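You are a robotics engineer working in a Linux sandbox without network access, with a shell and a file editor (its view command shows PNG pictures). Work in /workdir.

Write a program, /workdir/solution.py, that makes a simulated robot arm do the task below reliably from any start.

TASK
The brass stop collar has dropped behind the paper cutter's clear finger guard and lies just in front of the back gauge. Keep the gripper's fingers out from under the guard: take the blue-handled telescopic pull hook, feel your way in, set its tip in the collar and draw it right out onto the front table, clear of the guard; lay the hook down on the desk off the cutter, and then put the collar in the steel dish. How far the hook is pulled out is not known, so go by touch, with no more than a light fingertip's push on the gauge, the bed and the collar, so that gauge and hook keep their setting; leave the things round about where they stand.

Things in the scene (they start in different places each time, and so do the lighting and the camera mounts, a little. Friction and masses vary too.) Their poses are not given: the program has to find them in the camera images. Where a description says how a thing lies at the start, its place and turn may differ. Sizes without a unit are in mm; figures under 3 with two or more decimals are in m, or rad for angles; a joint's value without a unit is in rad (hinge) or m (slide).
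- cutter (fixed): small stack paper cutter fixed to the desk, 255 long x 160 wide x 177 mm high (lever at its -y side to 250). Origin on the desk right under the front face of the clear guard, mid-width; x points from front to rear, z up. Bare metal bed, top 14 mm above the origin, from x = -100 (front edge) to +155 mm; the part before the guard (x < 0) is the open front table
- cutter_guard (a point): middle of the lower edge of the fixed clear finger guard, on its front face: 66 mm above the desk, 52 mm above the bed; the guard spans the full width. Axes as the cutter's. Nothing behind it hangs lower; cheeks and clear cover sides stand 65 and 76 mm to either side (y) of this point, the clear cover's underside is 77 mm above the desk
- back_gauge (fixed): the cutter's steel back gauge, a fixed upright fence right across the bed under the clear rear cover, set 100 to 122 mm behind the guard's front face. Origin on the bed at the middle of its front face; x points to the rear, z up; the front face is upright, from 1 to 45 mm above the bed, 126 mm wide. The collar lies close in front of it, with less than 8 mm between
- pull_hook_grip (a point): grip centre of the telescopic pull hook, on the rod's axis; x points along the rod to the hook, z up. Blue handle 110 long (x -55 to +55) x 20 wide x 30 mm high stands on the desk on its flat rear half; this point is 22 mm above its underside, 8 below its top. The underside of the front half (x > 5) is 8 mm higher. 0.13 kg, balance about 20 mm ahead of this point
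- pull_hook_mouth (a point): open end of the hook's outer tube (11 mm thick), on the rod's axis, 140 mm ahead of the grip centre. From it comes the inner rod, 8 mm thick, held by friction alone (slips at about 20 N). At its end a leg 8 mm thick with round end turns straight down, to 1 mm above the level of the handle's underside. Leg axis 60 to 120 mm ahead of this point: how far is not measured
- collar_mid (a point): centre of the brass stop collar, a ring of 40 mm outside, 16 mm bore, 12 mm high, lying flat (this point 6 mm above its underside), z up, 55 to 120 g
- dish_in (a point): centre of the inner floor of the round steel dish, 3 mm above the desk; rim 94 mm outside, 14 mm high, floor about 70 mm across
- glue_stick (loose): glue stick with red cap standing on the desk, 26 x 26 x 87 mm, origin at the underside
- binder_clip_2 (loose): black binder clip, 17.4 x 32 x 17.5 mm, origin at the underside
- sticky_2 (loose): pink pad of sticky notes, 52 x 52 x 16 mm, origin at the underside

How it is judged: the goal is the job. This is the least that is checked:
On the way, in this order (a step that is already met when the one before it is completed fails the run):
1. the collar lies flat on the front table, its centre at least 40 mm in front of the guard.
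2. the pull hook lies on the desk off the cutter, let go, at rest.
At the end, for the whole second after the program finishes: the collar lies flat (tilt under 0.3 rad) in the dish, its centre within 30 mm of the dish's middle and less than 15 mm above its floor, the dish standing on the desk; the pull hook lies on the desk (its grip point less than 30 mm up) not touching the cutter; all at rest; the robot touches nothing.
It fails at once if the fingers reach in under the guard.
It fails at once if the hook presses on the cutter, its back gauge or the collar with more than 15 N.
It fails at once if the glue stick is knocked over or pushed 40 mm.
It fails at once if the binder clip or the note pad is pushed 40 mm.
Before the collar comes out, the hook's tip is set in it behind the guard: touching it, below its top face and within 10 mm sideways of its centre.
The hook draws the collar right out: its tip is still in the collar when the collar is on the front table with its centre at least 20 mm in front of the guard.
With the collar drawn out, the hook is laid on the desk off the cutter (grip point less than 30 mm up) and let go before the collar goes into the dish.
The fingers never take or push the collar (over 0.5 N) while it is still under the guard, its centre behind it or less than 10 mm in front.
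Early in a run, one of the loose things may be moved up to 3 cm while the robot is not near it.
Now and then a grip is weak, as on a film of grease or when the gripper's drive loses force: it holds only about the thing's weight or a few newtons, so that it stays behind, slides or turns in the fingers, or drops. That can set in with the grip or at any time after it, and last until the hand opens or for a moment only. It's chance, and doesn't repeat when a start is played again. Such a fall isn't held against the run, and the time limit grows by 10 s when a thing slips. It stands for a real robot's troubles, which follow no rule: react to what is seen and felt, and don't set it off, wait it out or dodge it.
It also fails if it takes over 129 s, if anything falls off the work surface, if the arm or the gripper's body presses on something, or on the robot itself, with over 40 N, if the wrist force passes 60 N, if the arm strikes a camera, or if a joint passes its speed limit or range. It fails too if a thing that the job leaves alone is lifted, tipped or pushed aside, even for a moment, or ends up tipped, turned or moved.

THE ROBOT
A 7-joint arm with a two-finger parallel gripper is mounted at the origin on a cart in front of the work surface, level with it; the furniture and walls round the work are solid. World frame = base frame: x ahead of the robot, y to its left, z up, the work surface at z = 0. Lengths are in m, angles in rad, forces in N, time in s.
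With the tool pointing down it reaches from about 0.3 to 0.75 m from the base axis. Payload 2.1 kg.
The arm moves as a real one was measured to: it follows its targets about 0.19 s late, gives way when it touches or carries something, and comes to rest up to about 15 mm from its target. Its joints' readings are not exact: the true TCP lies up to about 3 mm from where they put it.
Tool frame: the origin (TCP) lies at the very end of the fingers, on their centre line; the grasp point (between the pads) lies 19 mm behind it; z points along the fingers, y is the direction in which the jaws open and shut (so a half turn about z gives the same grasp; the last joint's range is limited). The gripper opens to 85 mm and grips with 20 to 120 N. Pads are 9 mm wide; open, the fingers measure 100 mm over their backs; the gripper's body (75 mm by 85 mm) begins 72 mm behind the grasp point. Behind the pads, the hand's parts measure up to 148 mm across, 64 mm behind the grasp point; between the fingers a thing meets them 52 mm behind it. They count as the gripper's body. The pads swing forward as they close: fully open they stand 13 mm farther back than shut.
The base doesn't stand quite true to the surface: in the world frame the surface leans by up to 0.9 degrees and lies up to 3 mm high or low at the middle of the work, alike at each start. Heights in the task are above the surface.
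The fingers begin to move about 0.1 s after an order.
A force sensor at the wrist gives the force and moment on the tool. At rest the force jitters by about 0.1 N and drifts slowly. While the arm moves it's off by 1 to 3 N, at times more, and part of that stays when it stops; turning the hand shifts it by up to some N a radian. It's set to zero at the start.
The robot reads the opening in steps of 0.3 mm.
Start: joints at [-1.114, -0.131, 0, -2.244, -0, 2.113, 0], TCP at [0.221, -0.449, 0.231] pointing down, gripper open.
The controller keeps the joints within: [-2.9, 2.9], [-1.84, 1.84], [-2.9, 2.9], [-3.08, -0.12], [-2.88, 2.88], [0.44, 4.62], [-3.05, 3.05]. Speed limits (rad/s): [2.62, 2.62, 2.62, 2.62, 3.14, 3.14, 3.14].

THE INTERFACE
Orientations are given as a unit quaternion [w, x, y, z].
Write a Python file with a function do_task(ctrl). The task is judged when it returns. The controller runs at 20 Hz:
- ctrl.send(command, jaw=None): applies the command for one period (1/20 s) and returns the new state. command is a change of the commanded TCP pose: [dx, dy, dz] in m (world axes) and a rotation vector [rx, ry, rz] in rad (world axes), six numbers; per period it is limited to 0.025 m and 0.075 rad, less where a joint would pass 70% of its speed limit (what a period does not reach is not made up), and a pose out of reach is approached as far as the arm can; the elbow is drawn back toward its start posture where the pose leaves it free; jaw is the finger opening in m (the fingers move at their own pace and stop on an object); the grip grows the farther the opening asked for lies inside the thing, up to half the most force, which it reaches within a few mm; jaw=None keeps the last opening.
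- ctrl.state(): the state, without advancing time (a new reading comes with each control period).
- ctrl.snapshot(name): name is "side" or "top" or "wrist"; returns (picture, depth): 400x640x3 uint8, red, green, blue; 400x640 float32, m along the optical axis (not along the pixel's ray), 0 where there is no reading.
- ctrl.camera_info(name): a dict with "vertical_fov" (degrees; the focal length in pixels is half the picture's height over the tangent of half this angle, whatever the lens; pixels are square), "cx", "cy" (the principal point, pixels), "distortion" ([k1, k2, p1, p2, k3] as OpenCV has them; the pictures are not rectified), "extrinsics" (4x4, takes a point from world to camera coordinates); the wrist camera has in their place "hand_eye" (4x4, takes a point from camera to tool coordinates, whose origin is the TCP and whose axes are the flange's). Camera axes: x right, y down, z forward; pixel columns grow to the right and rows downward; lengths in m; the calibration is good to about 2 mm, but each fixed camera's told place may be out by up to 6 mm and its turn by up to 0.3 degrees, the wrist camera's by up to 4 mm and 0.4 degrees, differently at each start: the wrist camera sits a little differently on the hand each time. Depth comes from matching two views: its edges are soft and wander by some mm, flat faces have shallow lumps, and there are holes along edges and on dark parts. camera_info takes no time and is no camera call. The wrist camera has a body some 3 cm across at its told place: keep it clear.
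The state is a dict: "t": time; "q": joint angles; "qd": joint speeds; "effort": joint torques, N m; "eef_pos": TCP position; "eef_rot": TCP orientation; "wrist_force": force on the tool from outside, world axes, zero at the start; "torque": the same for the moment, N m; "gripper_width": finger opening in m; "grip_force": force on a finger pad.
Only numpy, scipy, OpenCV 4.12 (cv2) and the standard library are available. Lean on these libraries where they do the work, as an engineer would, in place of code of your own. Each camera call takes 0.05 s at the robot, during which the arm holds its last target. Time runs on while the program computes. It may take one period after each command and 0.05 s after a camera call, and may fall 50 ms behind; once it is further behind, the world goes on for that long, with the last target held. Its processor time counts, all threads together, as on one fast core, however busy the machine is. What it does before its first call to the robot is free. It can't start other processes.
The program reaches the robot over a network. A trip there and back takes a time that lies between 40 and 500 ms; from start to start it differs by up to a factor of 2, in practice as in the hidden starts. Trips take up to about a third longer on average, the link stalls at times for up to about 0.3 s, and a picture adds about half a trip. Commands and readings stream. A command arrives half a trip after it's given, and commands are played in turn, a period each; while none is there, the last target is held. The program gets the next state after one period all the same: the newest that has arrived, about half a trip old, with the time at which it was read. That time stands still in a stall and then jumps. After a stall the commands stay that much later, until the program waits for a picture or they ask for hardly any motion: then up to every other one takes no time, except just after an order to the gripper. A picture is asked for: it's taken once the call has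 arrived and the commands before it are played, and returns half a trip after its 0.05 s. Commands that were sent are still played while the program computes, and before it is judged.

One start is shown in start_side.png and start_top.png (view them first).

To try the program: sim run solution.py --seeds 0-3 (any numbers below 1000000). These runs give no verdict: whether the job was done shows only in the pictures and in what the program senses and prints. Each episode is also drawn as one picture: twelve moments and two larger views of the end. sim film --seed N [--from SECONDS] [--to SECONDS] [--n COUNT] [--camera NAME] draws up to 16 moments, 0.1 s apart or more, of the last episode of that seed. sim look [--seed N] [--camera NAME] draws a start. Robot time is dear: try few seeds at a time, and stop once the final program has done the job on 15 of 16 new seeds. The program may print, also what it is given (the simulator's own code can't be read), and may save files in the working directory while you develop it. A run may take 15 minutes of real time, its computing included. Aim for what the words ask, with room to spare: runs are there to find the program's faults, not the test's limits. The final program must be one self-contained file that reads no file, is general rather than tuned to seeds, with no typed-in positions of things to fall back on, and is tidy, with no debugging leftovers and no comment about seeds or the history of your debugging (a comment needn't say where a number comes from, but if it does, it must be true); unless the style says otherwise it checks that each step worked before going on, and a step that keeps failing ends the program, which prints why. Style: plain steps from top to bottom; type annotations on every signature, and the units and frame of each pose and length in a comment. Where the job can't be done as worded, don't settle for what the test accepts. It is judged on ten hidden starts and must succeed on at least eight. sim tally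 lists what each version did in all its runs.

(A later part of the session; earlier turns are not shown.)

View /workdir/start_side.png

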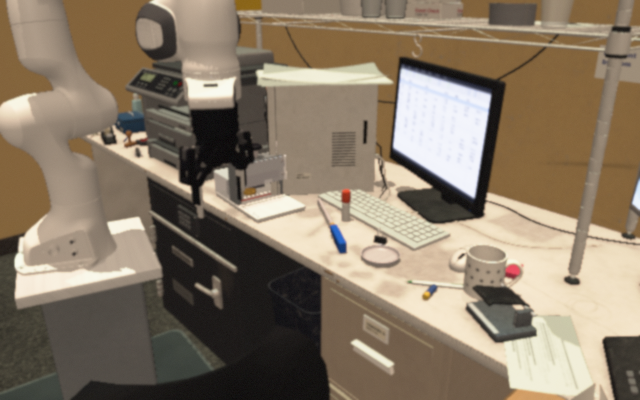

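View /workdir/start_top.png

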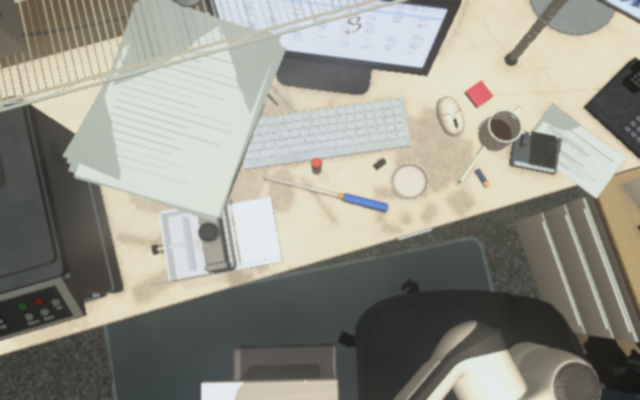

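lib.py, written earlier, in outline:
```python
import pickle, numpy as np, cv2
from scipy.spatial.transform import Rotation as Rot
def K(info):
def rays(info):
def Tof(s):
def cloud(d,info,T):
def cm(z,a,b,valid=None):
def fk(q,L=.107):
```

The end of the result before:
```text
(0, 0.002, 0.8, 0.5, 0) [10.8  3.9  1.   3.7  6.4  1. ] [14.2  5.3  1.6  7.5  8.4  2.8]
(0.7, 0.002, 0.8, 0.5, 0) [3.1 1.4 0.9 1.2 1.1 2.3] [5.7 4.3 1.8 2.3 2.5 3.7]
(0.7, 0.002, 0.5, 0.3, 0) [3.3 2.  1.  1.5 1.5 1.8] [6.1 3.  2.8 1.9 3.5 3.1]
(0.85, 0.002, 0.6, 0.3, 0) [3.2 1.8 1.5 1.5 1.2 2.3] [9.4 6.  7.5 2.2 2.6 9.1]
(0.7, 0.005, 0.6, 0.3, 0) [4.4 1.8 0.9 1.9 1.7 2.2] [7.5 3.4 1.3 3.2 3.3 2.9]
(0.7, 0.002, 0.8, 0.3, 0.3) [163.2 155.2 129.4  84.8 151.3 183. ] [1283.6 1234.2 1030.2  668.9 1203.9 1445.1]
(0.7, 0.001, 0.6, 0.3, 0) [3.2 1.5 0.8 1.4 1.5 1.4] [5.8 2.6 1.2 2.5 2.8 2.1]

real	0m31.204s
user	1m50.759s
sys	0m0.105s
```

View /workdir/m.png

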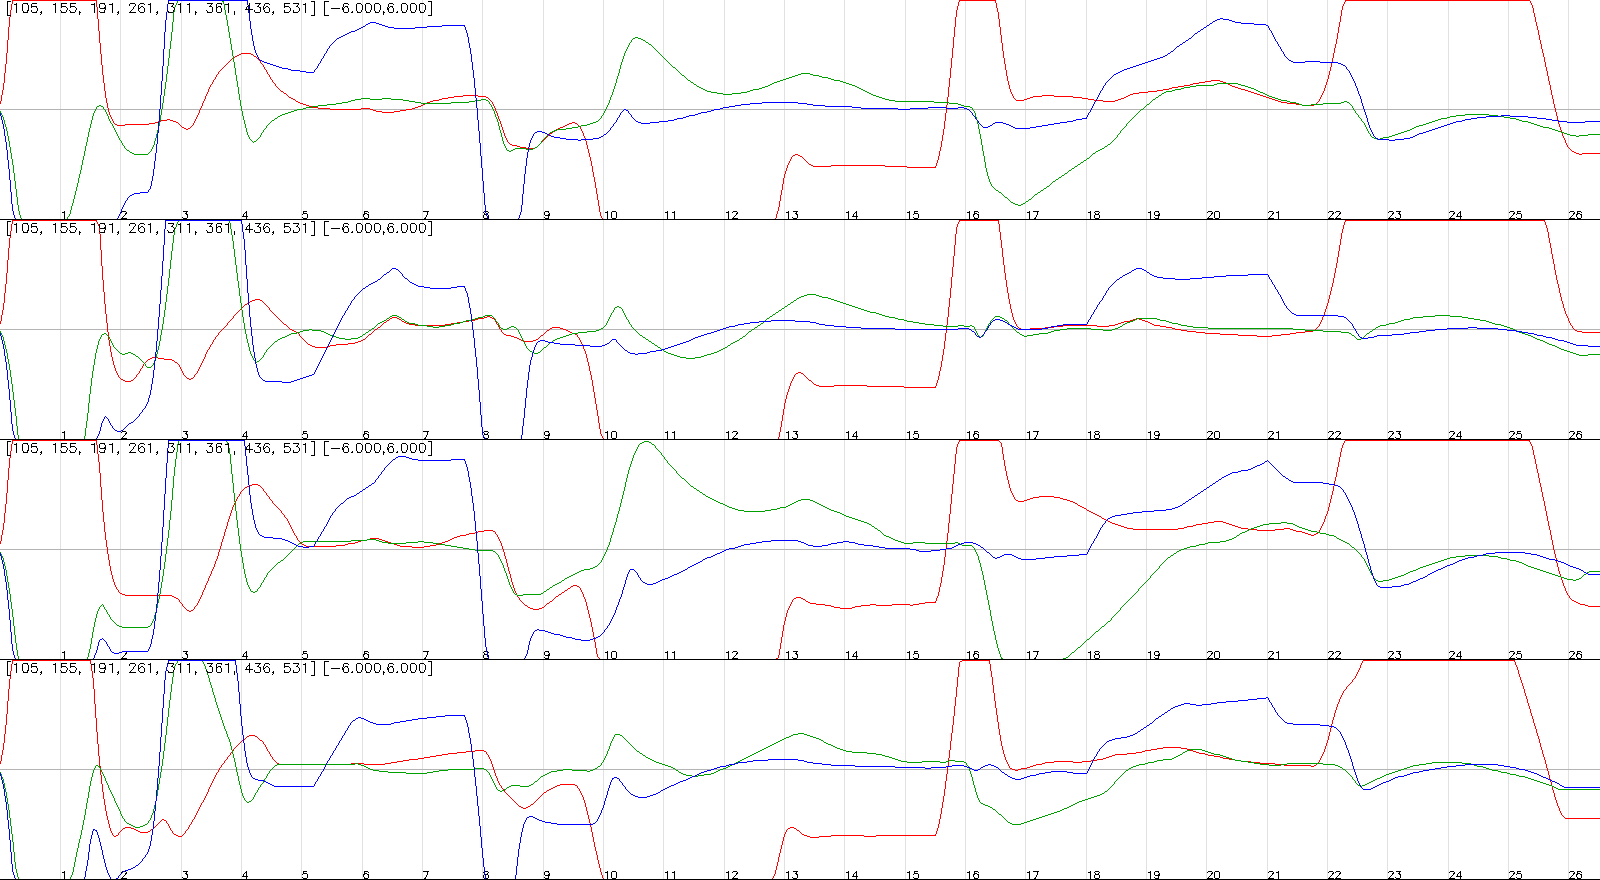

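```bash
cd /workdir; cat > solution.py <<'E'
"""Draw the stop collar out of the paper cutter with the pull hook and put it in the dish.

Lengths are in m, angles in rad, forces in N, moments in N m, times in s. Poses are 4x4 matrices.
Frames:
  world   the robot's base
  desk    the world frame leaned and raised so that the work surface is z = 0; the default frame
  cutter  on the desk under the guard's front face, mid-width; x to the rear, z up
  hook    the grip centre; x along the rod, z up
  tip     the hook frame moved to the lowest point of the hook's leg
  tool    the TCP; z along the fingers, y across the jaws, the wrist camera on its -x side
"""
from collections import deque
from dataclasses import dataclass
from typing import Any, Callable, Optional

import cv2
import numpy as np
from scipy.optimize import least_squares
from scipy.spatial.transform import Rotation

Array = np.ndarray
PERIOD = 0.05  # s, one control period

# The things (m).
BED = 0.014  # top of the bed, z in the cutter frame
TABLE_SIZE = (0.100, 0.160)  # front table along cutter x and y
AXIS_HEIGHT = 0.022  # rod's axis above the handle's underside
LEG_DROP = 0.021  # tip below the rod's axis
HANDLE_HALF = (0.055, 0.010)  # handle's half length and half width, hook x and y
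HANDLE_TOP = 0.008  # z in the hook frame
MOUTH = 0.140  # end of the outer tube, x in the hook frame
TUBE_RADIUS, ROD_RADIUS = 0.0055, 0.004
COLLAR_RADIUS, BORE_RADIUS, COLLAR_HEIGHT = 0.020, 0.008, 0.012
DISH_RADIUS, DISH_FLOOR = 0.044, 0.003  # middle of the rim; floor above the desk
GLUE_HEIGHT = 0.087

# The plan.
HOOK_LEAN = np.radians(40)  # the hand leans back on the hook, so its camera looks along the rod
HOOK_GRASP = (0.025, 0.0, -0.011)  # m, TCP in the hook frame: the pads straddle the balance point
COLLAR_LEAN = np.radians(20)  # keeps wrist and camera away from the cutter's frame
SIGHT_PITCH = np.radians(-16)  # hook's nose up, so that the camera sees under the guard
WORK_PITCH = np.radians(1)  # nose down, so that the handle clears the front table
DRAWN_PITCH = np.radians(4)  # nose down, so that the handle clears the small things on the desk
PASS_HEIGHT = 0.0175  # m, tip above the bed: over the collar, with the rod under the guard
DRAW_HEIGHT = 0.003  # m, tip above the bed while it draws
PORCH = -0.045  # m, cutter x of the tip where it waits in front of the guard
DRAW_END = -0.066  # m, cutter x of the tip when the collar is out
COLLAR_OUT = -0.046  # m, cutter x that the collar's centre must have passed
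TOUCH_MOMENT = 0.12  # N m at the wrist: 0.4 N up or 0.8 N back at the hook's tip
TOUCH_FORCE = 2.0  # N on the fingers or the collar in them
ATTEMPTS = 4

# The arm: modified DH rows (a in m, d in m, alpha in rad), and a model of how it gives way.
DH = ((0, 0.333, 0), (0, 0, -np.pi / 2), (0, 0.316, np.pi / 2), (0.0825, 0, np.pi / 2),
      (-0.0825, 0.384, -np.pi / 2), (0, 0, np.pi / 2), (0.088, 0, np.pi / 2))
FLANGE = 0.107  # m along the last joint's axis
JOINT_STIFFNESS = np.diag([40.0, 30.0, 50.0, 25.0, 35.0, 25.0, 10.0])  # N m/rad
FLANGE_STIFFNESS = np.diag([400.0] * 3 + [15.0] * 3)  # N/m and N m/rad
JOINT_FRICTION = np.array([0.86, 1.25, 0.85, 0.72, 0.85, 0.72, 0.30])  # N m


class Failed(Exception):
    """The job cannot go on."""


class Missed(Exception):
    """A step did not work and may be tried again."""


class Slipped(Exception):
    """The thing in the fingers has moved or dropped."""


# ---------------------------------------------------------------- geometry

def pose(position: Any = (0, 0, 0), yaw: float = 0.0, pitch: float = 0.0) -> Array:
    """Pose at `position` (m), turned by `yaw` about z and then by `pitch` (rad) nose down."""
    out = np.eye(4)
    out[:3, :3] = Rotation.from_euler("ZY", [yaw, pitch]).as_matrix()
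    out[:3, 3] = position
    return out


def leaning_hand(position: Any, lean: float) -> Array:
    """Tool pose at `position` (m): fingers down and `lean` (rad) toward +x, camera on the +x side."""
    return pose(position, pitch=np.pi - lean)


def yaw_of(frame: Array) -> float:
    """Heading (rad) of a pose's x axis."""
    return float(np.arctan2(frame[1, 0], frame[0, 0]))


def inv(frame: Array) -> Array:
    return np.linalg.inv(frame)


def carry(frame: Array, points: Any) -> Array:
    """Points (m) given in `frame`, expressed in that frame's parent."""
    return np.asarray(points) @ frame[:3, :3].T + frame[:3, 3]


def difference(to: Array, start: Array) -> Array:
    """Shift (m) and rotation vector (rad) from `start` to `to`, in their parent's axes."""
    turn = Rotation.from_matrix(to[:3, :3] @ start[:3, :3].T).as_rotvec()
    return np.r_[to[:3, 3] - start[:3, 3], turn]


def displaced(start: Array, change: Array) -> Array:
    """The pose that differs from `start` by `change` (m, rad), as `difference` gives it."""
    out = start.copy()
    out[:3, 3] += change[:3]
    out[:3, :3] = Rotation.from_rotvec(change[3:]).as_matrix() @ start[:3, :3]
    return out


def raised(start: Array, height: float) -> Array:
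    """`start` moved up by `height` (m)."""
    return pose((0, 0, height)) @ start


def distance_to_segment(point: Array, start: Array, end: Array) -> float:
    """Distance (m) seen from above."""
    span, offset = (end - start)[:2], (point - start)[:2]
    share = np.clip(offset @ span / max(span @ span, 1e-12), 0, 1)
    return float(np.linalg.norm(offset - share * span))


# ---------------------------------------------------------------- the arm

def jacobians(joints: Array, point: Array) -> tuple[Array, Array]:
    """World-frame Jacobians of the flange and of `point` (m, world), which rides on the hand."""
    link, axes, origins = np.eye(4), [], []
    for (a, d, alpha), angle in zip(DH, joints):
        ca, sa, c, s = np.cos(alpha), np.sin(alpha), np.cos(angle), np.sin(angle)
        link = link @ np.array([[c, -s, 0, a], [s * ca, c * ca, -sa, -d * sa],
                                [s * sa, c * sa, ca, d * ca], [0, 0, 0, 1]])
        axes.append(link[:3, 2])
        origins.append(link[:3, 3])
    axes, origins = np.array(axes), np.array(origins)
    flange = origins[-1] + FLANGE * axes[-1]
    return tuple(np.vstack([np.cross(axes, at - origins).T, axes.T]) for at in (flange, point))


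def tcp_of(state: dict) -> Array:
    """Tool pose in the world frame."""
    out = pose(state["eef_pos"])
    out[:3, :3] = Rotation.from_quat(np.roll(state["eef_rot"], -1)).as_matrix()
    return out


class Arm:
    """Steers a point that rides on the hand to poses in the desk frame.

    The joints stick, which alone would throw the hook's tip off by a centimetre. So each joint is
    given most of its friction torque in the direction it has to go, and an integrator does the rest.
    """

    def __init__(self, ctrl: Any, desk: Array) -> None:
        self.ctrl = ctrl
        self.desk = desk  # desk frame in the world frame
        self.state = ctrl.state()
        self.command = tcp_of(self.state)  # tool pose last commanded, world frame
        self.point = np.eye(4)  # steered pose, tool frame
        self.goal = self.here()  # where the steered pose should be, desk frame
        self.trail = deque([self.goal], maxlen=26)  # recent goals, to span the link's delay
        self.assist = np.zeros(6)  # m and rad at the steered point, world axes
        self.bias = np.zeros(6)  # likewise
        self.loads = deque(maxlen=8)  # recent wrist force (N) and moment (N m), world axes
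        self.stale = 0  # periods without a new reading
        self.jaw: Optional[float] = None  # m, opening to order with the next command
        self.held_width = 0.0  # m, width of the thing in the fingers; 0 if there is none

    def tcp(self) -> Array:
        """Measured tool pose, desk frame."""
        return inv(self.desk) @ tcp_of(self.state)

    def here(self) -> Array:
        """Measured pose of the steered point, desk frame."""
        return self.tcp() @ self.point

    def steer(self, point: Array) -> None:
        """Steer `point` (pose in the tool frame) from now on, without moving the arm."""
        change = inv(self.point) @ point
        lever = self.desk[:3, :3] @ self.goal[:3, :3] @ change[:3, 3]
        for offset in (self.assist, self.bias):
            offset[:3] += np.cross(offset[3:], lever)
        self.point, self.goal = point, self.goal @ change
        self.trail = deque((goal @ change for goal in self.trail), maxlen=self.trail.maxlen)

    def step(self, goal: Array) -> None:
        """One control period toward `goal` (desk frame)."""
        self.goal = goal
        self.trail.append(goal)
        here = self.here()
        wanted, actual = self.desk @ goal, self.desk @ here  # world frame
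        at_flange, at_point = jacobians(self.state["q"], actual[:3, 3])
        to_go = np.linalg.pinv(at_point) @ difference(wanted, actual)  # rad, per joint
        torque = 0.75 * JOINT_FRICTION * np.clip(to_go / 0.0012, -1, 1)
        stiffness = JOINT_STIFFNESS + at_flange.T @ FLANGE_STIFFNESS @ at_flange
        self.assist += 0.4 * (at_point @ np.linalg.solve(stiffness, torque) - self.assist)

        # The reading is old: integrate only its distance from the path, not its lag along it.
        gaps = (np.array(self.trail) - here)[:, :3]
        nearest = self.trail[int(np.argmin((gaps ** 2).sum(1) @ [0.005, 0.005, 0.005, 1]))]
        limit = np.repeat([0.004, 0.02], 3)  # m, rad
        error = np.clip(difference(self.desk @ nearest, actual), -limit, limit)
        self.bias = np.clip(self.bias + PERIOD * np.repeat([0.7, 0.35], 3) * error, -3 * limit, 3 * limit)

        command = displaced(wanted, self.assist + self.bias) @ inv(self.point)
        state = self.ctrl.send(difference(command, self.command), self.jaw)
        self.stale = self.stale + 1 if state["t"] == self.state["t"] else 0
        self.state, self.command, self.jaw = state, command, None
        self.loads.append(np.r_[state["wrist_force"], state["torque"]])
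        if state["gripper_width"] < self.held_width - 0.005:
            self.held_width = 0.0
            raise Slipped("the fingers have closed on nothing")

    def move(self, goal: Array, speed: float = 0.15) -> None:
        """Go smoothly to `goal` (desk frame) at a mean `speed` (m/s)."""
        start = self.goal
        change = difference(goal, start)
        tcp_change = difference(goal @ inv(self.point), start @ inv(self.point))
        length = max(np.linalg.norm(change[:3]), np.linalg.norm(tcp_change[:3]))
        count = int(max(length / speed, np.linalg.norm(change[3:]) / 0.5, 0.6) / PERIOD)
        for i in range(1, count + 1):
            self.step(displaced(start, change * (1 - np.cos(np.pi * i / count)) / 2))

    def hold(self, duration: float) -> None:
        for _ in range(round(duration / PERIOD)):
            self.step(self.goal)

    def settle(self, tolerance: float, patience: float = 2.5) -> None:
        """Wait, for `patience` (s) at most, until the point rests within `tolerance` (m) of its goal."""
        places = deque(maxlen=5)
        for _ in range(round(patience / PERIOD)):
            self.step(self.goal)
            if not self.stale:
                places.append(self.here()[:3, 3])
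            if (len(places) == places.maxlen and np.linalg.norm(places[-1] - places[0]) < tolerance / 3
                    and np.linalg.norm(places[-1] - self.goal[:3, 3]) < tolerance):
                return

    def feel(self, goal: Array, speed: float, force: float = 5.0, moment: float = np.inf) -> Optional[Array]:
        """Go to `goal` (desk frame) at `speed` (m/s) until the load changes by `force` or `moment`.

        Returns the pose of the touch (desk frame), where the arm then stays, or None without one.
        """
        start, change = self.goal, difference(goal, self.goal)
        count = max(1, int(np.linalg.norm(change[:3]) / speed / PERIOD))
        rest = np.median(self.loads, axis=0)
        done = 0
        while done < count + 16:  # the last periods let the readings catch up
            done += self.stale < 3  # do not advance while the link stalls
            self.step(displaced(start, change * min(done / count, 1)))
            load = np.median(list(self.loads)[-3:], axis=0) - rest
            if np.linalg.norm(load[:3]) > force or np.linalg.norm(load[3:]) > moment:
                self.stop()
                return self.here()
        return None

    def stop(self) -> None:
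        """Make the measured place the goal."""
        self.goal = self.goal.copy()
        self.goal[:3, 3] = self.here()[:3, 3]

    def open(self, width: float) -> None:
        """Open the fingers to `width` (m) and wait for it."""
        self.held_width, self.jaw = 0.0, width
        for _ in range(50):
            self.step(self.goal)
            if abs(self.state["gripper_width"] - width) < 0.002:
                return

    def grip(self, width: float) -> None:
        """Close the fingers on a thing `width` (m) wide."""
        self.jaw = 0.0
        widths = deque([self.state["gripper_width"]], maxlen=5)
        opening = widths[0]
        for _ in range(60):
            self.step(self.goal)
            if not self.stale:
                widths.append(self.state["gripper_width"])
            if widths[-1] < opening - 0.003 and np.ptp(widths) < 0.0005:
                break
        if abs(widths[-1] - width) > 0.004:
            raise Slipped(f"the fingers closed to {widths[-1] * 1000:.0f} mm")
        self.held_width = widths[-1]


# ---------------------------------------------------------------- seeing

@dataclass
class View:
    hsv: Array  # the picture
    points: Array  # m, desk frame, one per pixel; NaN without a depth reading
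    rays: Array  # direction of each pixel, desk axes
    eye: Array  # m, camera centre, desk frame

    def coloured(self, low: tuple, high: tuple) -> Array:
        return (cv2.inRange(self.hsv, low, high) > 0) & np.isfinite(self.points[..., 2])


def take_view(ctrl: Any, name: str, desk: Array) -> View:
    """Picture and point cloud of a camera; `desk` is the desk frame in the world frame."""
    picture, depth = ctrl.snapshot(name)
    info = ctrl.camera_info(name)
    camera = tcp_of(ctrl.state()) @ info["hand_eye"] if name == "wrist" else inv(info["extrinsics"])
    camera = inv(desk) @ camera
    rows, columns = depth.shape
    focal = rows / 2 / np.tan(np.radians(info["vertical_fov"]) / 2)
    lens = np.array([[focal, 0, info["cx"]], [0, focal, info["cy"]], [0, 0, 1]])
    flat, _ = cv2.initInverseRectificationMap(lens, np.asarray(info["distortion"]), np.eye(3), np.eye(3),
                                              (columns, rows), cv2.CV_32FC2)
    rays = np.dstack([flat, np.ones(depth.shape)]) @ camera[:3, :3].T
    points = camera[:3, 3] + rays * np.where(depth > 0, depth, np.nan)[..., None]
    return View(cv2.cvtColor(picture, cv2.COLOR_RGB2HSV), points, rays, camera[:3, 3])


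def blobs(mask: Array, least: int) -> list[Array]:
    """The connected parts of `mask` with at least `least` pixels, largest first."""
    count, labels, stats, _ = cv2.connectedComponentsWithStats(mask.astype(np.uint8))
    sizes = stats[:, cv2.CC_STAT_AREA]
    return [labels == i for i in sorted(range(1, count), key=lambda i: -sizes[i]) if sizes[i] >= least]


def within_reach(points: Array) -> Array:
    """Which of the points (m, desk or world frame) lie where the arm can work."""
    radius = np.hypot(points[..., 0], points[..., 1])
    return (radius > 0.3) & (radius < 0.88)


def thinned(points: Array, most: int) -> Array:
    return points[::len(points) // most + 1]


def find_desk(view: View) -> Array:
    """The work surface's frame, in the frame of the view's points."""
    points = view.points[within_reach(view.points) & (np.abs(view.points[..., 2]) < 0.03)]
    points = thinned(points, 6000)
    design = np.c_[points[:, :2], np.ones(len(points))]
    triples = np.random.default_rng(0).integers(len(points), size=(200, 3))
    planes = (np.linalg.pinv(design[triples]) @ points[triples, 2][..., None])[..., 0]
    plane = planes[np.argmax((np.abs(planes @ design.T - points[:, 2]) < 0.002).sum(1))]
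    for _ in range(3):
        near = np.abs(design @ plane - points[:, 2]) < 0.004
        plane = np.linalg.lstsq(design[near], points[near, 2], rcond=None)[0]
    return displaced(np.eye(4), np.array([0, 0, plane[2], plane[1], -plane[0], 0]))


def find_cutter(view: View) -> Array:
    """Rough cutter pose (desk frame) from above: a low flat rectangle with a tall frame behind it."""
    height = cv2.medianBlur(np.nan_to_num(view.points[..., 2], nan=-1).astype(np.float32), 5)
    low = ((np.abs(height - BED) < 0.005) & within_reach(view.points)).astype(np.uint8)
    low = cv2.morphologyEx(cv2.morphologyEx(low, cv2.MORPH_CLOSE, np.ones((3, 3))), cv2.MORPH_OPEN,
                           cv2.getStructuringElement(cv2.MORPH_ELLIPSE, (15, 15)))
    tall = view.points[(height > 0.10) & (height < 0.20)]
    best, best_count = None, 50
    for blob in blobs(low, 800):
        points = view.points[blob & np.isfinite(view.points[..., 2])]
        centre, size, angle = cv2.minAreaRect(points[:, :2].astype(np.float32))
        if np.abs(np.sort(size) - TABLE_SIZE).max() > 0.03:
            continue
        for side in (0, np.pi):
            table = pose((*centre, 0), np.radians(angle) + (size[0] > size[1]) * np.pi / 2 + side)
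            cutter = table @ pose((TABLE_SIZE[0] - min(size) / 2, 0, 0))
            x, y, _ = carry(inv(cutter), tall).T
            count = np.sum((x > -0.01) & (x < 0.07) & (np.abs(y) < 0.08))
            if count > best_count:
                best, best_count = cutter, count
    if best is None:
        raise Failed("the cutter is not to be seen")
    return best


def refine_cutter(view: View, cutter: Array) -> Array:
    """Cutter pose (desk frame) from the guard's face and the front table, as the wrist camera sees them."""
    points = carry(inv(cutter), view.points.reshape(-1, 3))
    x, y, z = points.T
    band = points[(np.abs(x) < 0.03) & (np.abs(y) < 0.11) & (z > 0.078) & (z < 0.11)]
    table = z[(x > -0.08) & (x < -0.02) & (np.abs(y) < 0.06) & (np.abs(z - BED) < 0.012)]
    middle = thinned(band[np.abs(band[:, 1]) < 0.06], 1000)
    if len(middle) < 200 or len(table) < 200:
        raise Missed("the guard is not where it was seen from above")
    offset, slope = least_squares(lambda p: p[0] + p[1] * middle[:, 1] - middle[:, 0],
                                  [np.median(middle[:, 0]), 0], loss="cauchy", f_scale=0.002).x
    face = band[np.abs(offset + slope * band[:, 1] - band[:, 0]) < 0.004]
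    centre = np.percentile(face[:, 1], [1, 99]).mean()
    return cutter @ pose((offset + slope * centre, centre, np.median(table) - BED), -np.arctan(slope))


def find_glue(view: View) -> Optional[Array]:
    """The glue stick's red cap (m, desk frame), if it is in view."""
    red = view.coloured((0, 120, 50), (10, 255, 255)) | view.coloured((177, 120, 50), (180, 255, 255))
    for blob in blobs(red & (np.abs(view.points[..., 2] - GLUE_HEIGHT) < 0.02) & within_reach(view.points), 20):
        cap = view.points[blob]
        if np.ptp(cap[:, :2], axis=0).max() < 0.045:
            return np.median(cap, axis=0)
    return None


def blue_pixels(view: View) -> Array:
    return view.coloured((100, 120, 30), (122, 255, 255))


def spot_hook(view: View) -> Optional[Array]:
    """Rough pose (desk frame) of the lying hook: a long blue handle with a rod at one end."""
    lying = blue_pixels(view) & (np.abs(view.points[..., 2] - 0.035) < 0.035) & within_reach(view.points)
    cloud = view.points[np.abs(view.points[..., 2] - 0.035) < 0.035]
    for blob in blobs(lying, 100):
        handle = view.points[blob]
        centre = handle.mean(0)
        axis = np.linalg.eigh(np.cov(handle[:, :2].T))[1][:, -1]
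        guesses = []
        for ahead in (axis, -axis):
            along = (handle - centre)[:, :2] @ ahead
            if np.ptp(along) < 0.06:
                continue
            front = np.percentile(along, 99.5)
            top = np.percentile(handle[along > front - 0.04, 2], 70)
            place = centre[:2] + (front - HANDLE_HALF[0]) * ahead
            hook = pose((*place, top - HANDLE_TOP), np.arctan2(ahead[1], ahead[0]))
            x, y, z = carry(inv(hook), cloud).T
            guesses.append((np.sum((x > 0.06) & (x < 0.11) & (np.abs(y) < 0.008) & (np.abs(z - 0.003) < 0.009)), hook))
        if guesses and max(count for count, _ in guesses) > 20:
            return max(guesses, key=lambda guess: guess[0])[1]
    return None


def fit_hook(view: View, hook: Array) -> Optional[Array]:
    """Hook pose (desk frame) fitted to the handle and the rod near the pose `hook`; None if it isn't there."""
    points = view.points.reshape(-1, 3)
    x, y, z = carry(inv(hook), points).T
    near = (x > -0.06) & (x < 0.26) & (np.abs(y) < 0.03) & (np.abs(z) < 0.04)
    points, rays, blue = points[near], view.rays.reshape(-1, 3)[near], blue_pixels(view).ravel()[near]
    for gate, reach in ((0.010, 0.12), (0.005, 0.17), (0.0025, 0.25)):  # m from the surface, m along the hook
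        local = carry(inv(hook), points)
        x, y, z = local.T
        radius = np.where(x < MOUTH, TUBE_RADIUS, ROD_RADIUS)
        on_rod = (x > 0.072) & (x < reach) & (np.abs(np.hypot(y, z) - radius) < gate) & (z > -gate / 2)
        on_top = blue & (x < 0.05) & (np.abs(y) < 0.006) & (np.abs(z - HANDLE_TOP) < gate)
        if on_rod.sum() < 100 or on_top.sum() < 100:
            return None
        rod, top = thinned(np.c_[local, radius][on_rod], 1200), thinned(local[on_top], 300)

        def misfit(p: Array) -> Array:
            """Distances (m) from the surface for an axis y = p0 + p1 x, z = p2 + p3 x (hook frame)."""
            off_rod = np.hypot(rod[:, 1] - p[0] - p[1] * rod[:, 0], rod[:, 2] - p[2] - p[3] * rod[:, 0])
            return np.r_[off_rod - rod[:, 3], top[:, 2] - p[2] - p[3] * top[:, 0] - HANDLE_TOP,
                         10 * (p[0] + p[1] * middle[0] - middle[1]) * np.ones(1)]

        # Colour is sharper than depth: the handle's outline gives its middle line and its front end.
        eye, sights = carry(inv(hook), view.eye), rays[blue] @ hook[:3, :3]
        outline = eye + sights * ((HANDLE_TOP - eye[2]) / sights[:, 2])[:, None]
        front = np.percentile(outline[:, 0], 99.7)
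        nose = outline[(outline[:, 0] > front - 0.02) & (outline[:, 0] < front - 0.004)]
        if len(nose) < 30:
            return None
        far_side = np.sign(-eye[1])  # the near side face would widen the outline
        middle = (nose[:, 0].mean(), far_side * (np.percentile(far_side * nose[:, 1], 98) - 0.96 * HANDLE_HALF[1]))
        p = least_squares(misfit, np.zeros(4), loss="soft_l1", f_scale=gate / 3, x_scale=[1, 8, 1, 8]).x
        hook = hook @ pose((front - HANDLE_HALF[0], p[0], p[2]), np.arctan(p[1]), -np.arctan(p[3]))
    return hook


def rough_hook_length(view: View, hook: Array) -> float:
    """Hook x (m) of the leg, from where the rod's top ends in the picture."""
    x, y, z = carry(inv(hook), view.points.reshape(-1, 3)).T
    along = np.sort(x[(x > MOUTH) & (x < 0.275) & (np.abs(y) < 0.003) & (z > 0.001) & (z < 0.008)])
    if len(along) < 30:
        raise Missed("the hook's rod is not to be seen")
    end = along[np.argmax(np.append(np.diff(along), 1) > 0.005)]
    return float(np.clip(end - 0.002, 0.195, 0.265))


def find_collar(view: View, region: Callable[[Array], Array]) -> Optional[Array]:
    """Centre (m, desk frame) of the collar lying flat among the points that `region` accepts."""
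    brass = view.coloured((14, 95, 25), (32, 255, 255)) & region(view.points)
    for blob in blobs(brass, 60):
        ring = thinned(view.points[blob], 800)
        if not 0.03 < max(cv2.minAreaRect(ring[:, :2].astype(np.float32))[1]) < 0.07:
            continue

        def misfit(centre: Array) -> Array:
            """Distances (m) of the points from the collar's surface."""
            radial = np.linalg.norm(ring[:, :2] - centre[:2], axis=1)
            out = np.maximum(radial - COLLAR_RADIUS, BORE_RADIUS - radial)
            up = ring[:, 2] - centre[2] - COLLAR_HEIGHT / 2
            return np.hypot(np.maximum(out, 0), np.maximum(up, 0)) + np.minimum(np.maximum(out, up), 0)

        away = (ring.mean(0) - view.eye) * [1, 1, 0]
        start = np.r_[ring[:, :2].mean(0), np.percentile(ring[:, 2], 90) - COLLAR_HEIGHT / 2]
        fit = least_squares(misfit, start + 0.006 * away / np.linalg.norm(away), loss="soft_l1", f_scale=0.001)
        if np.median(np.abs(fit.fun)) < 0.002:
            return fit.x
    return None


def find_dish(view: View, near: Optional[Array] = None) -> Optional[Array]:
    """Centre of the dish's floor (m, desk frame): a low ring on the desk, within 6 cm of `near` if given."""
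    cell = 0.003  # m
    points = view.points[within_reach(view.points) & (np.abs(view.points[..., 2]) < 0.035)]
    if near is not None:
        points = points[np.linalg.norm(points[:, :2] - near[:2], axis=1) < 0.12]
    if len(points) < 500:
        return None
    corner = points[:, :2].min(0)
    index = ((points[:, :2] - corner) / cell).astype(int)
    seen, total = np.zeros((2, *(index.max(0) + 1)), np.float32)
    np.add.at(seen, tuple(index.T), 1)
    np.add.at(total, tuple(index.T), points[:, 2])
    height, known = total / np.maximum(seen, 1), (seen > 0).astype(np.float32)
    rows, columns = np.mgrid[-20:21, -20:21] * cell
    radius, bearing = np.hypot(rows, columns), np.arctan2(rows, columns)

    def mean_height(mask: Array) -> Array:
        """Mean height (m) under `mask` laid about each cell; NaN where too little of it is seen."""
        weight, sums = (cv2.filter2D(layer, -1, mask.astype(np.float32), borderType=cv2.BORDER_CONSTANT)
                        for layer in (known, height))
        return np.where(weight > 0.3 * mask.sum(), sums / np.maximum(weight, 1), np.nan)

    # In every sector the rim must stand above what lies just inside and just outside it.
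    floor = mean_height((radius > 0.024) & (radius < 0.034))
    score = np.zeros_like(height)
    for sector in range(8):
        wedge = np.floor(bearing / (np.pi / 4)) % 8 == sector
        rim = mean_height(wedge & (np.abs(radius - DISH_RADIUS) < 0.003))
        outside = mean_height(wedge & (radius > 0.052) & (radius < 0.060))
        score += np.nan_to_num(np.clip(rim - np.fmax(floor, outside), -0.004, 0.008)) / 8
    score[np.isnan(floor)] = 0
    peak = np.unravel_index(np.argmax(score), score.shape)
    if score[peak] < 0.001:
        return None
    return np.r_[corner + (np.array(peak) + 0.5) * cell, floor[peak]]


# ---------------------------------------------------------------- the steps

@dataclass
class Scene:
    """What is known of the things. Poses and points (m) are in the desk frame."""
    cutter: Array  # pose
    hook: Array  # pose where it was last seen lying
    dish: Array  # centre of its floor
    glue: Optional[Array]  # its cap
    hook_home: Optional[Array] = None  # pose where the hook was first taken from
    hook_length: float = 0.0  # m, x of the leg in the hook frame
    collar: Optional[Array] = None  # centre

    def tip_offset(self) -> Array:
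        """The tip frame in the hook frame."""
        return pose((self.hook_length, 0, -LEG_DROP))

    def in_cutter(self, point: Array) -> Array:
        """A point (m) of the desk frame, in the cutter frame."""
        return carry(inv(self.cutter), point)

    def collar_is_out(self) -> bool:
        return self.collar is not None and self.in_cutter(self.collar)[0] < COLLAR_OUT


def report(arm: Arm, text: str) -> None:
    print(f"{arm.state['t']:5.1f} s  {text}")


def mm(lengths: Any) -> Array:
    return np.round(np.asarray(lengths) * 1000, 1)


def look(arm: Arm, scene: Scene, camera: str = "wrist") -> View:
    """Take a picture, and note where the glue stick now stands."""
    view = take_view(arm.ctrl, camera, arm.desk)
    arm.state = arm.ctrl.state()
    glue = find_glue(view)
    if glue is not None:
        scene.glue = glue
    return view


def survey(ctrl: Any) -> tuple[Arm, Scene]:
    """Find the desk and the things on it from above."""
    view = take_view(ctrl, "top", np.eye(4))
    desk = find_desk(view)
    view = View(view.hsv, carry(inv(desk), view.points), view.rays @ desk[:3, :3], carry(inv(desk), view.eye))
    hook, dish = spot_hook(view), find_dish(view)
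    if hook is None or dish is None:
        raise Failed(f"the {'hook' if hook is None else 'dish'} is not to be seen")
    return Arm(ctrl, desk), Scene(find_cutter(view), hook, dish, find_glue(view))


def look_at_hook(arm: Arm, scene: Scene) -> None:
    """Hover over the lying hook and measure its pose."""
    arm.steer(inv(leaning_hand(HOOK_GRASP, HOOK_LEAN)))
    arm.jaw = 0.06
    for _ in range(2):
        above = pose(scene.hook[:3, 3], yaw_of(scene.hook)) @ pose((-0.02, 0, 0.085))
        arm.move(above, 0.18)
        arm.settle(0.006)
        view = look(arm, scene)
        rough = spot_hook(view)
        hook = None if rough is None else fit_hook(view, rough)
        if hook is not None:
            scene.hook = hook
            if scene.hook_home is None:
                scene.hook_home = pose(hook[:3, 3], yaw_of(hook))
                scene.hook_length = rough_hook_length(view, hook)
            return
        rough = rough if rough is not None else spot_hook(look(arm, scene, "top"))
        if rough is not None:
            scene.hook = rough
    raise Failed("the hook is not to be seen")


def check_hook(arm: Arm, scene: Scene, view: View, tolerance: float = 0.005) -> None:
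    """Measure the hook in the hand and steer its tip; it must not have moved by `tolerance` (m)."""
    expected = arm.here()
    hook = fit_hook(view, expected @ inv(scene.tip_offset()))
    if hook is None:
        raise Slipped("the hook is not where it was gripped")
    tip = hook @ scene.tip_offset()
    shift = (inv(expected) @ tip)[:3, 3]  # m, tip frame
    report(arm, f"hook in the hand: tip moved by {mm(shift)} mm")
    if np.linalg.norm(shift) > tolerance:
        raise Slipped("the hook has moved in the fingers")
    arm.steer(inv(arm.tcp()) @ tip)


def glue_clearance(scene: Scene, paths: list[tuple[Array, Array]]) -> float:
    """Least distance (m) from the glue stick to the segments (m, desk frame), seen from above."""
    if scene.glue is None:
        return 0.0
    return min(distance_to_segment(scene.glue, start, end) for start, end in paths)


def swing_hook(arm: Arm, scene: Scene, goal: Array) -> None:
    """Carry the hook until its tip is at `goal` (desk frame): low, unless the glue stick is in the way."""
    start, change = arm.goal, difference(goal, arm.goal)
    stages = [displaced(start, change * share) for share in np.linspace(0, 1, 12)]
    rods = [(tip[:3, 3], carry(tip, (-scene.hook_length - 0.055, 0, 0))) for tip in stages]
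    hands = [tuple(carry(tip, (-scene.hook_length + x, 0, 0)) for x in (0, -0.06)) for tip in stages]
    if glue_clearance(scene, rods) < 0.03 or glue_clearance(scene, hands) < 0.08:
        height = GLUE_HEIGHT + 0.025  # m, desk z of the tip
        for tip in (start, goal):
            arm.move(pose((*tip[:2, 3], height), yaw_of(tip)))
    arm.move(goal, 0.12)


def take_hook(arm: Arm, scene: Scene) -> None:
    """Grip the hook where it lies, and lift it."""
    arm.jaw = 0.046
    arm.move(raised(scene.hook, 0.03))
    arm.settle(0.004)
    arm.move(scene.hook, 0.035)
    arm.settle(0.002)
    arm.grip(2 * HANDLE_HALF[1])
    arm.steer(inv(leaning_hand(HOOK_GRASP, HOOK_LEAN)) @ scene.tip_offset())
    x, y, _ = scene.in_cutter(arm.goal[:3, 3])
    if x > PORCH + 0.015 and abs(y) < TABLE_SIZE[1] / 2:
        back_out(arm, scene)
    else:
        arm.move(pose((*arm.goal[:2, 3], scene.hook_home[2, 3] + 0.022), yaw_of(arm.goal)), 0.05)
    arm.settle(0.006)
    check_hook(arm, scene, look(arm, scene), 0.018)


def back_out(arm: Arm, scene: Scene) -> None:
    """Raise the tip over the collar and bring it back along the rod until it is in front of the guard."""
    x, y, _ = scene.in_cutter(arm.goal[:3, 3])
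    heading = yaw_of(inv(scene.cutter) @ arm.goal)  # rad, cutter frame
    arm.move(scene.cutter @ pose((x, y, BED + PASS_HEIGHT), heading, WORK_PITCH), 0.03)
    arm.settle(0.004)
    if x > PORCH:
        porch = (PORCH, y + (PORCH - x) * np.tan(heading), BED + PASS_HEIGHT)  # m, cutter frame
        arm.move(scene.cutter @ pose(porch, heading, WORK_PITCH), 0.05)
        arm.settle(0.005)


def hand_lane(scene: Scene, wanted: float) -> float:
    """Cutter y (m) for the hand in front of the cutter: `wanted`, or as much aside as the glue stick needs."""
    if scene.glue is None:
        return wanted
    x, y, _ = scene.in_cutter(scene.glue)
    room = 0.105  # m: half the hand, half the glue stick and a margin
    if not -0.45 < x < -0.1 or abs(wanted - y) > room:
        return wanted
    return float(y + np.copysign(room, -y))


def sight_collar(arm: Arm, scene: Scene) -> None:
    """Tip the hook's nose up, so that the wrist camera sees under the guard, and find cutter and collar."""
    hand = np.array([PORCH - 0.22, hand_lane(scene, 0.02), 0.078])  # m, grip centre in the cutter frame
    heading = np.arctan2(0.05 - hand[1], 0.09 - hand[0])  # rad: the rod points past the collar's left
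    hand[0] = min(hand[0], PORCH - scene.hook_length * np.cos(SIGHT_PITCH))
    swing_hook(arm, scene, scene.cutter @ pose(hand, heading, SIGHT_PITCH) @ scene.tip_offset())
    arm.settle(0.005)
    view = look(arm, scene)
    check_hook(arm, scene, view)
    scene.cutter = refine_cutter(view, scene.cutter)

    def on_bed(points: Array) -> Array:
        x, y, z = np.moveaxis(scene.in_cutter(points), -1, 0)
        return (x > -0.11) & (x < 0.14) & (np.abs(y) < 0.08) & (z > BED - 0.004) & (z < BED + 0.02)

    collar = find_collar(view, on_bed)
    if collar is None:
        raise Missed("the collar is not to be seen on the bed")
    scene.collar = collar
    report(arm, f"collar at {mm(scene.in_cutter(collar))} mm in the cutter frame")


def lay_lane(scene: Scene) -> Array:
    """Frame (desk) on the bed under the collar's centre; the hook goes in along its x axis."""
    x, y, _ = scene.in_cutter(scene.collar)
    heading = np.arctan2(y - hand_lane(scene, np.clip(y, -0.03, 0.03)), x + 0.30)  # rad, cutter frame
    if x > 0.01:  # the rod has to pass between the cheeks
        heading = np.clip(heading, *np.arctan2([y - 0.05, y + 0.05], x))
    return scene.cutter @ pose((x, y, BED), heading)


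def along_lane(scene: Scene, lane: Array, cutter_x: float) -> float:
    """Lane x (m) at which the lane crosses `cutter_x` (m)."""
    local = inv(scene.cutter) @ lane
    return float((cutter_x - local[0, 3]) / local[0, 0])


def tip_at(lane: Array, x: float, height: float, y: float = 0.0, pitch: float = WORK_PITCH) -> Array:
    """Tip pose (desk frame) at `x`, `y` and `height` (m) in the lane's frame."""
    return lane @ pose((x, y, height), pitch=pitch)


def feel_bed(arm: Arm, scene: Scene, lane: Array) -> Array:
    """Touch the front table with the tip; returns the lane at the height that was felt."""
    x = min(along_lane(scene, lane, PORCH), -0.032)  # m, lane frame: not on the collar
    arm.move(tip_at(lane, x, 0.012), 0.08)
    arm.settle(0.003)
    touch = arm.feel(tip_at(lane, x, -0.009), 0.006, moment=TOUCH_MOMENT)
    arm.move(tip_at(lane, x, PASS_HEIGHT))
    if touch is None:
        raise Slipped("the hook gave way on the front table")
    height = (inv(lane) @ touch)[2, 3]
    report(arm, f"felt the bed {mm(height)} mm from where it was seen")
    lane = raised(lane, height)
    arm.move(tip_at(lane, x, PASS_HEIGHT))
    arm.settle(0.003)
    check_hook(arm, scene, look(arm, scene))
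    return lane


def feel_gauge(arm: Arm, scene: Scene, lane: Array) -> float:
    """Go in over the collar until the leg meets the back gauge; returns the lane x (m) of the bore."""
    arm.hold(0.3)
    if arm.feel(tip_at(lane, 0.002, PASS_HEIGHT), 0.022, moment=1.5 * TOUCH_MOMENT) is not None:
        raise Missed("the hook met something on the way in")
    if scene.in_cutter(scene.collar)[0] < 0.062:  # already drawn away from the gauge
        return 0.0
    touch = arm.feel(tip_at(lane, along_lane(scene, lane, 0.13), PASS_HEIGHT), 0.008, moment=TOUCH_MOMENT)
    if touch is None:
        raise Slipped("the hook gave way at the back gauge")
    x = (inv(lane) @ touch)[0, 3]
    report(arm, f"felt the gauge with the leg {mm(x)} mm behind the collar's centre")
    if x > 0.032:
        return 0.0
    # The bore lies 16 to 24 mm before the leg; the picture tells where in that range.
    return float(x - np.clip(0.020 + 0.7 * (x - 0.020), 0.017, 0.023))


def set_tip(arm: Arm, scene: Scene, lane: Array, bore: float) -> Array:
    """Lower the tip at lane x `bore` (m) until it feels the bed through the collar; returns the lane there."""
    for dx, dy in ((0, 0), (0, 0.005), (0, -0.005), (-0.005, 0), (0.005, 0)):  # m, lane frame
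        arm.move(tip_at(lane, bore + dx, PASS_HEIGHT, dy), 0.025)
        arm.settle(0.0015, 3.0)
        check_hook(arm, scene, look(arm, scene))
        arm.move(tip_at(lane, bore + dx, PASS_HEIGHT - 0.002, dy))
        touch = arm.feel(tip_at(lane, bore + dx, -0.007, dy), 0.006, moment=1.5 * TOUCH_MOMENT)
        if touch is None:
            raise Slipped("the hook gave way on being lowered")
        place = (inv(lane) @ touch)[:3, 3]
        report(arm, f"the tip came to rest at {mm(place)} mm from the bed under the collar")
        if place[2] < 0.0045:
            return lane @ pose(place)
        arm.move(tip_at(lane, bore + dx, PASS_HEIGHT, dy))
    raise Missed("the tip did not find the bore")


def draw_out(arm: Arm, scene: Scene, lane: Array) -> None:
    """Draw the collar onto the front table and lift the tip out of it."""
    end = along_lane(scene, lane, DRAW_END)
    arm.move(tip_at(lane, 0, DRAW_HEIGHT))
    arm.hold(0.6)
    if arm.feel(tip_at(lane, end, DRAW_HEIGHT, pitch=DRAWN_PITCH), 0.03) is not None:
        raise Missed("the collar is caught")
    arm.move(tip_at(lane, end + 0.003, DRAW_HEIGHT, pitch=DRAWN_PITCH))
    check_hook(arm, scene, look(arm, scene))
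    arm.move(tip_at(lane, end + 0.003, 0.025, pitch=DRAWN_PITCH), 0.03)
    arm.hold(0.3)


def let_go_of_hook(arm: Arm, scene: Scene) -> None:
    """Lower the hook until it rests on what is under it, let go and raise the hand."""
    arm.held_width = 0.0
    arm.steer(inv(leaning_hand(HOOK_GRASP, HOOK_LEAN)))
    arm.stop()
    down = pose((*arm.goal[:2, 3], scene.hook_home[2, 3] - 0.003), yaw_of(arm.goal))
    if arm.goal[2, 3] > down[2, 3] + 0.035:
        arm.move(raised(down, 0.03), 0.06)
    arm.hold(0.6)
    arm.feel(down, 0.015, force=3.0)
    arm.open(0.046)
    scene.hook = arm.here()
    arm.move(raised(arm.goal, 0.04), 0.07)


def lay_hook_down(arm: Arm, scene: Scene) -> None:
    """Put the hook back where it was taken from."""
    home = scene.hook_home @ scene.tip_offset()
    swing_hook(arm, scene, raised(home, 0.04))
    arm.move(raised(home, 0.01), 0.05)
    arm.settle(0.003)
    let_go_of_hook(arm, scene)


def hook_is_put_away(scene: Scene) -> bool:
    """Whether the hook, as last seen, lies on the desk clear of the cutter."""
    rod = carry(scene.hook, np.outer(np.linspace(-0.055, scene.hook_length, 20), [1, 0, 0]))
    x, y, _ = scene.in_cutter(rod).T
    over_cutter = (x > -TABLE_SIZE[0] - 0.012) & (np.abs(y) < TABLE_SIZE[1] / 2 + 0.012)
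    return not over_cutter.any() and scene.hook[2, 3] < scene.hook_home[2, 3] + 0.005


def fetch_collar(arm: Arm, scene: Scene) -> None:
    """With the hook in hand, draw the collar out and see that it is out."""
    for _ in range(ATTEMPTS):
        try:
            sight_collar(arm, scene)
            if scene.collar_is_out():
                return
            lane = feel_bed(arm, scene, lay_lane(scene))
            bore = feel_gauge(arm, scene, lane)
            lane = set_tip(arm, scene, lane, bore)
            draw_out(arm, scene, lane)
        except Missed as trouble:
            report(arm, f"{trouble}; trying again")
            if scene.in_cutter(arm.goal[:3, 3])[2] < 0.06:
                back_out(arm, scene)
    raise Failed("the collar does not come out")


def work_with_hook(arm: Arm, scene: Scene) -> None:
    """Take the hook, fetch the collar and lay the hook down; after a slip, grip it afresh."""
    look_at_hook(arm, scene)
    for _ in range(ATTEMPTS):
        try:
            take_hook(arm, scene)
            if not scene.collar_is_out():
                fetch_collar(arm, scene)
            lay_hook_down(arm, scene)
        except Slipped as trouble:
            report(arm, f"{trouble}; gripping afresh")
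            let_go_of_hook(arm, scene)
        look_at_hook(arm, scene)
        if scene.collar_is_out() and hook_is_put_away(scene):
            report(arm, "the collar is out and the hook lies on the desk")
            return
    raise Failed("the hook keeps slipping")


def hover(arm: Arm, scene: Scene, point: Array) -> View:
    """Bring the fingers above and a little short of `point` (m, desk frame), and look at it."""
    arm.steer(inv(leaning_hand((0, 0, 0), COLLAR_LEAN)))
    goal = pose((*point[:2], scene.cutter[2, 3] + 0.065), yaw_of(scene.cutter)) @ pose((-0.04, 0, 0))
    if glue_clearance(scene, [(arm.goal[:3, 3], goal[:3, 3])]) < 0.085:
        goal[2, 3] = GLUE_HEIGHT + 0.025
    if arm.goal[2, 3] < goal[2, 3] - 0.01:
        arm.move(raised(arm.goal, goal[2, 3] - arm.goal[2, 3]), 0.07)
    arm.move(goal, 0.18)
    arm.settle(0.006)
    return look(arm, scene)


def look_at_collar(arm: Arm, scene: Scene) -> None:
    """Measure where the collar lies in the open, starting from where it is thought to be."""
    def low(points: Array) -> Array:
        return (np.abs(points[..., 2] - 0.015) < 0.03) & within_reach(points)

    for _ in range(2):
        collar = find_collar(hover(arm, scene, scene.collar), low)
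        if collar is None:
            arm.move(scene.cutter @ pose((-0.08, 0.16, 0.14)), 0.2)  # m: out of the top camera's way
            arm.settle(0.01)
            collar = find_collar(look(arm, scene, "top"), low)
            if collar is None:
                break
        elif np.linalg.norm((collar - scene.collar)[:2]) < 0.04:
            scene.collar = collar
            return
        scene.collar = collar
    else:
        return
    raise Failed("the collar is not to be seen")


def take_collar(arm: Arm, scene: Scene) -> None:
    """Feel for the surface beside the collar with the fingertips, and grip it just above."""
    x, y, _ = scene.in_cutter(scene.collar)
    if x > -0.03 and abs(y) < TABLE_SIZE[1] / 2:
        raise Failed("the collar lies too close to the guard for the fingers")
    under = pose(scene.collar - (0, 0, COLLAR_HEIGHT / 2), yaw_of(scene.cutter))
    arm.jaw = 0.058
    arm.move(raised(under, 0.022), 0.08)
    arm.settle(0.003)
    touch = arm.feel(raised(under, -0.012), 0.014, force=TOUCH_FORCE)
    height = -0.003 if touch is None else touch[2, 3] - under[2, 3]
    report(arm, f"the fingers touched down {mm(height)} mm above the collar's underside")
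    arm.move(raised(under, min(height + 0.004, 0.005)))  # the pads swing forward as they close
    arm.settle(0.0015, 1.5)
    arm.grip(2 * COLLAR_RADIUS)


def put_collar_in_dish(arm: Arm, scene: Scene) -> None:
    """Carry the collar to the dish, lower it until it touches, and let go."""
    dish = find_dish(hover(arm, scene, scene.dish), scene.dish)
    if dish is not None:
        scene.dish = dish
    floor = pose((*scene.dish[:2], scene.cutter[2, 3] + DISH_FLOOR), yaw_of(scene.cutter))
    arm.move(raised(floor, 0.035), 0.08)
    arm.move(raised(floor, 0.016), 0.04)
    arm.settle(0.003)
    arm.feel(raised(floor, -0.006), 0.012, force=TOUCH_FORCE)
    arm.open(0.054)


def work_with_collar(arm: Arm, scene: Scene) -> None:
    """Put the collar in the dish and see that it lies there; after a slip, take it up again."""
    look_at_collar(arm, scene)
    for _ in range(ATTEMPTS):
        try:
            take_collar(arm, scene)
            put_collar_in_dish(arm, scene)
        except Slipped as trouble:
            report(arm, f"{trouble}; looking for the collar")
            arm.stop()
            arm.jaw = 0.058
        scene.collar = arm.here()[:3, 3]
        look_at_collar(arm, scene)
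        offset = scene.collar - scene.dish
        report(arm, f"collar at {mm(offset)} mm from the middle of the dish's floor")
        if np.linalg.norm(offset[:2]) < 0.02 and offset[2] < 0.012:
            return
    raise Failed("the collar does not get into the dish")


def do_task(ctrl: Any) -> None:
    try:
        arm, scene = survey(ctrl)
        work_with_hook(arm, scene)
        work_with_collar(arm, scene)
        report(arm, "done")
    except (Failed, Missed) as trouble:
        print(f"stopped: {trouble}")
E
cat > wrap.txt <<'E'

import pickle, os, traceback
_task=do_task
class _Spy:
    def __init__(s,c): s.c=c; s.log=[]; s.shots=[]
    def send(s,cmd,jaw=None):
        st=s.c.send(cmd,jaw); a=_A[0]; s.log.append((st,a.goal,a.point,a.desk,a.bias.copy(),jaw)); return st
    def state(s): return s.c.state()
    def camera_info(s,n): return s.c.camera_info(n)
    def snapshot(s,n):
        im,d=s.c.snapshot(n); sc=_S[0] if _S else None
        s.shots.append((n,im,d,s.c.camera_info(n),s.c.state(),dict(vars(sc)) if sc else None,_A[0].point if _A else None)); return im,d
_A=[];_S=[];_survey=survey
def survey(c):
    a,s=_survey(c);_A[:]=[a];_S[:]=[s];return a,s
def do_task(ctrl):
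    s=_Spy(ctrl);_A.clear();_S.clear()
    try: _task(s)
    except Exception: print(traceback.format_exc())
    finally:
        k=len([f for f in os.listdir('d') if f.startswith('r')]); fn=f'd/r{k:03d}_{os.getpid()}.pkl'
        pickle.dump((s.log,s.shots),open(fn,'wb')); print(fn)
E
cat > off.py <<'E'
from lib import *
import solution as S, glob, time
np.set_printoptions(precision=4,suppress=True,linewidth=160)
class Rp:
    def __init__(s,im,d,info,st): s.a=im,d,info,st
    def snapshot(s,n): return s.a[:2]
    def camera_info(s,n): return s.a[2]
    def state(s): return s.a[3]
def load(k): return pickle.load(open(glob.glob(f'd/r{k:03d}_*')[0],'rb'))
def view(sh,desk): return S.take_view(Rp(*sh[1:5]),sh[0],desk)
E
python3 - <<'E'
from off import *
log,sh=pickle.load(open('d/p1.pkl','rb'))
t=time.time();arm,sc=S.survey(Rp(*sh['top']));print(time.time()-t,arm.desk,sc)
for k in ('hook0','hook30'):
    t=time.time();v=S.take_view(Rp(*sh[k]),'wrist',arm.desk);r=S.spot_hook(v);h=S.fit_hook(v,r);print(r[:3,3],S.yaw_of(r),h[:3,3],S.yaw_of(h),h[2,0],S.rough_hook_length(v,h),S.find_glue(v),time.time()-t)
print(np.abs(rays(sh[k][2])@(S.inv(arm.desk)@Tof(sh[k][3])@sh[k][2]['hand_eye'])[:3,:3].T-v.rays).max())
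for k in ('c30hi','c30','c45','c60'):
    v=S.take_view(Rp(*sh[k]),'wrist',arm.desk);c=S.refine_cutter(v,sc.cutter);print(c[:3,3],S.yaw_of(c),S.yaw_of(sc.cutter))
E
```

```text
0.3595893383026123 [[ 1.     -0.      0.0025  0.    ]
 [-0.      1.      0.0082  0.    ]
 [-0.0025 -0.0082  1.      0.0075]
 [ 0.      0.      0.      1.    ]] Scene(cutter=array([[-0.1679, -0.9858,  0.    ,  0.4947],
       [ 0.9858, -0.1679,  0.    ,  0.0453],
       [ 0.    ,  0.    ,  1.    ,  0.    ],
       [ 0.    ,  0.    ,  0.    ,  1.    ]]), hook=array([[ 0.55  , -0.8351,  0.    ,  0.5183],
       [ 0.8351,  0.55  ,  0.    , -0.3144],
       [ 0.    ,  0.    ,  1.    ,  0.0232],
       [ 0.    ,  0.    ,  0.    ,  1.    ]]), dish=array([ 0.5754, -0.4232,  0.0021]), glue=array([ 0.6529, -0.211 ,  0.082 ]), hook_home=None, hook_length=0.0, collar=None)
[ 0.5271 -0.3058  0.018 ] 0.9750960453631379 [ 0.5269 -0.3042  0.0182] 0.9655462336763154 -0.01579076131755831 0.195 [ 0.6538 -0.2173  0.0809] 0.0947885513305664
[ 0.5275 -0.304   0.016 ] 0.9932647105028263 [ 0.5257 -0.3032  0.0163] 0.9731113097241988 -0.010028702721091963 0.250933483117076 [ 0.6519 -0.2172  0.0789] 0.0968170166015625
6.223162640761615e-08
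[ 0.4935  0.0406 -0.0071] 1.7086963479357424 1.7394603107420674
[ 0.495   0.0417 -0.007 ] 1.7116253833931325 1.7394603107420674
[ 0.4948  0.0418 -0.007 ] 1.714601479210704 1.7394603107420674
[ 0.4939  0.0423 -0.0073] 1.7211961403757163 1.7394603107420674
```

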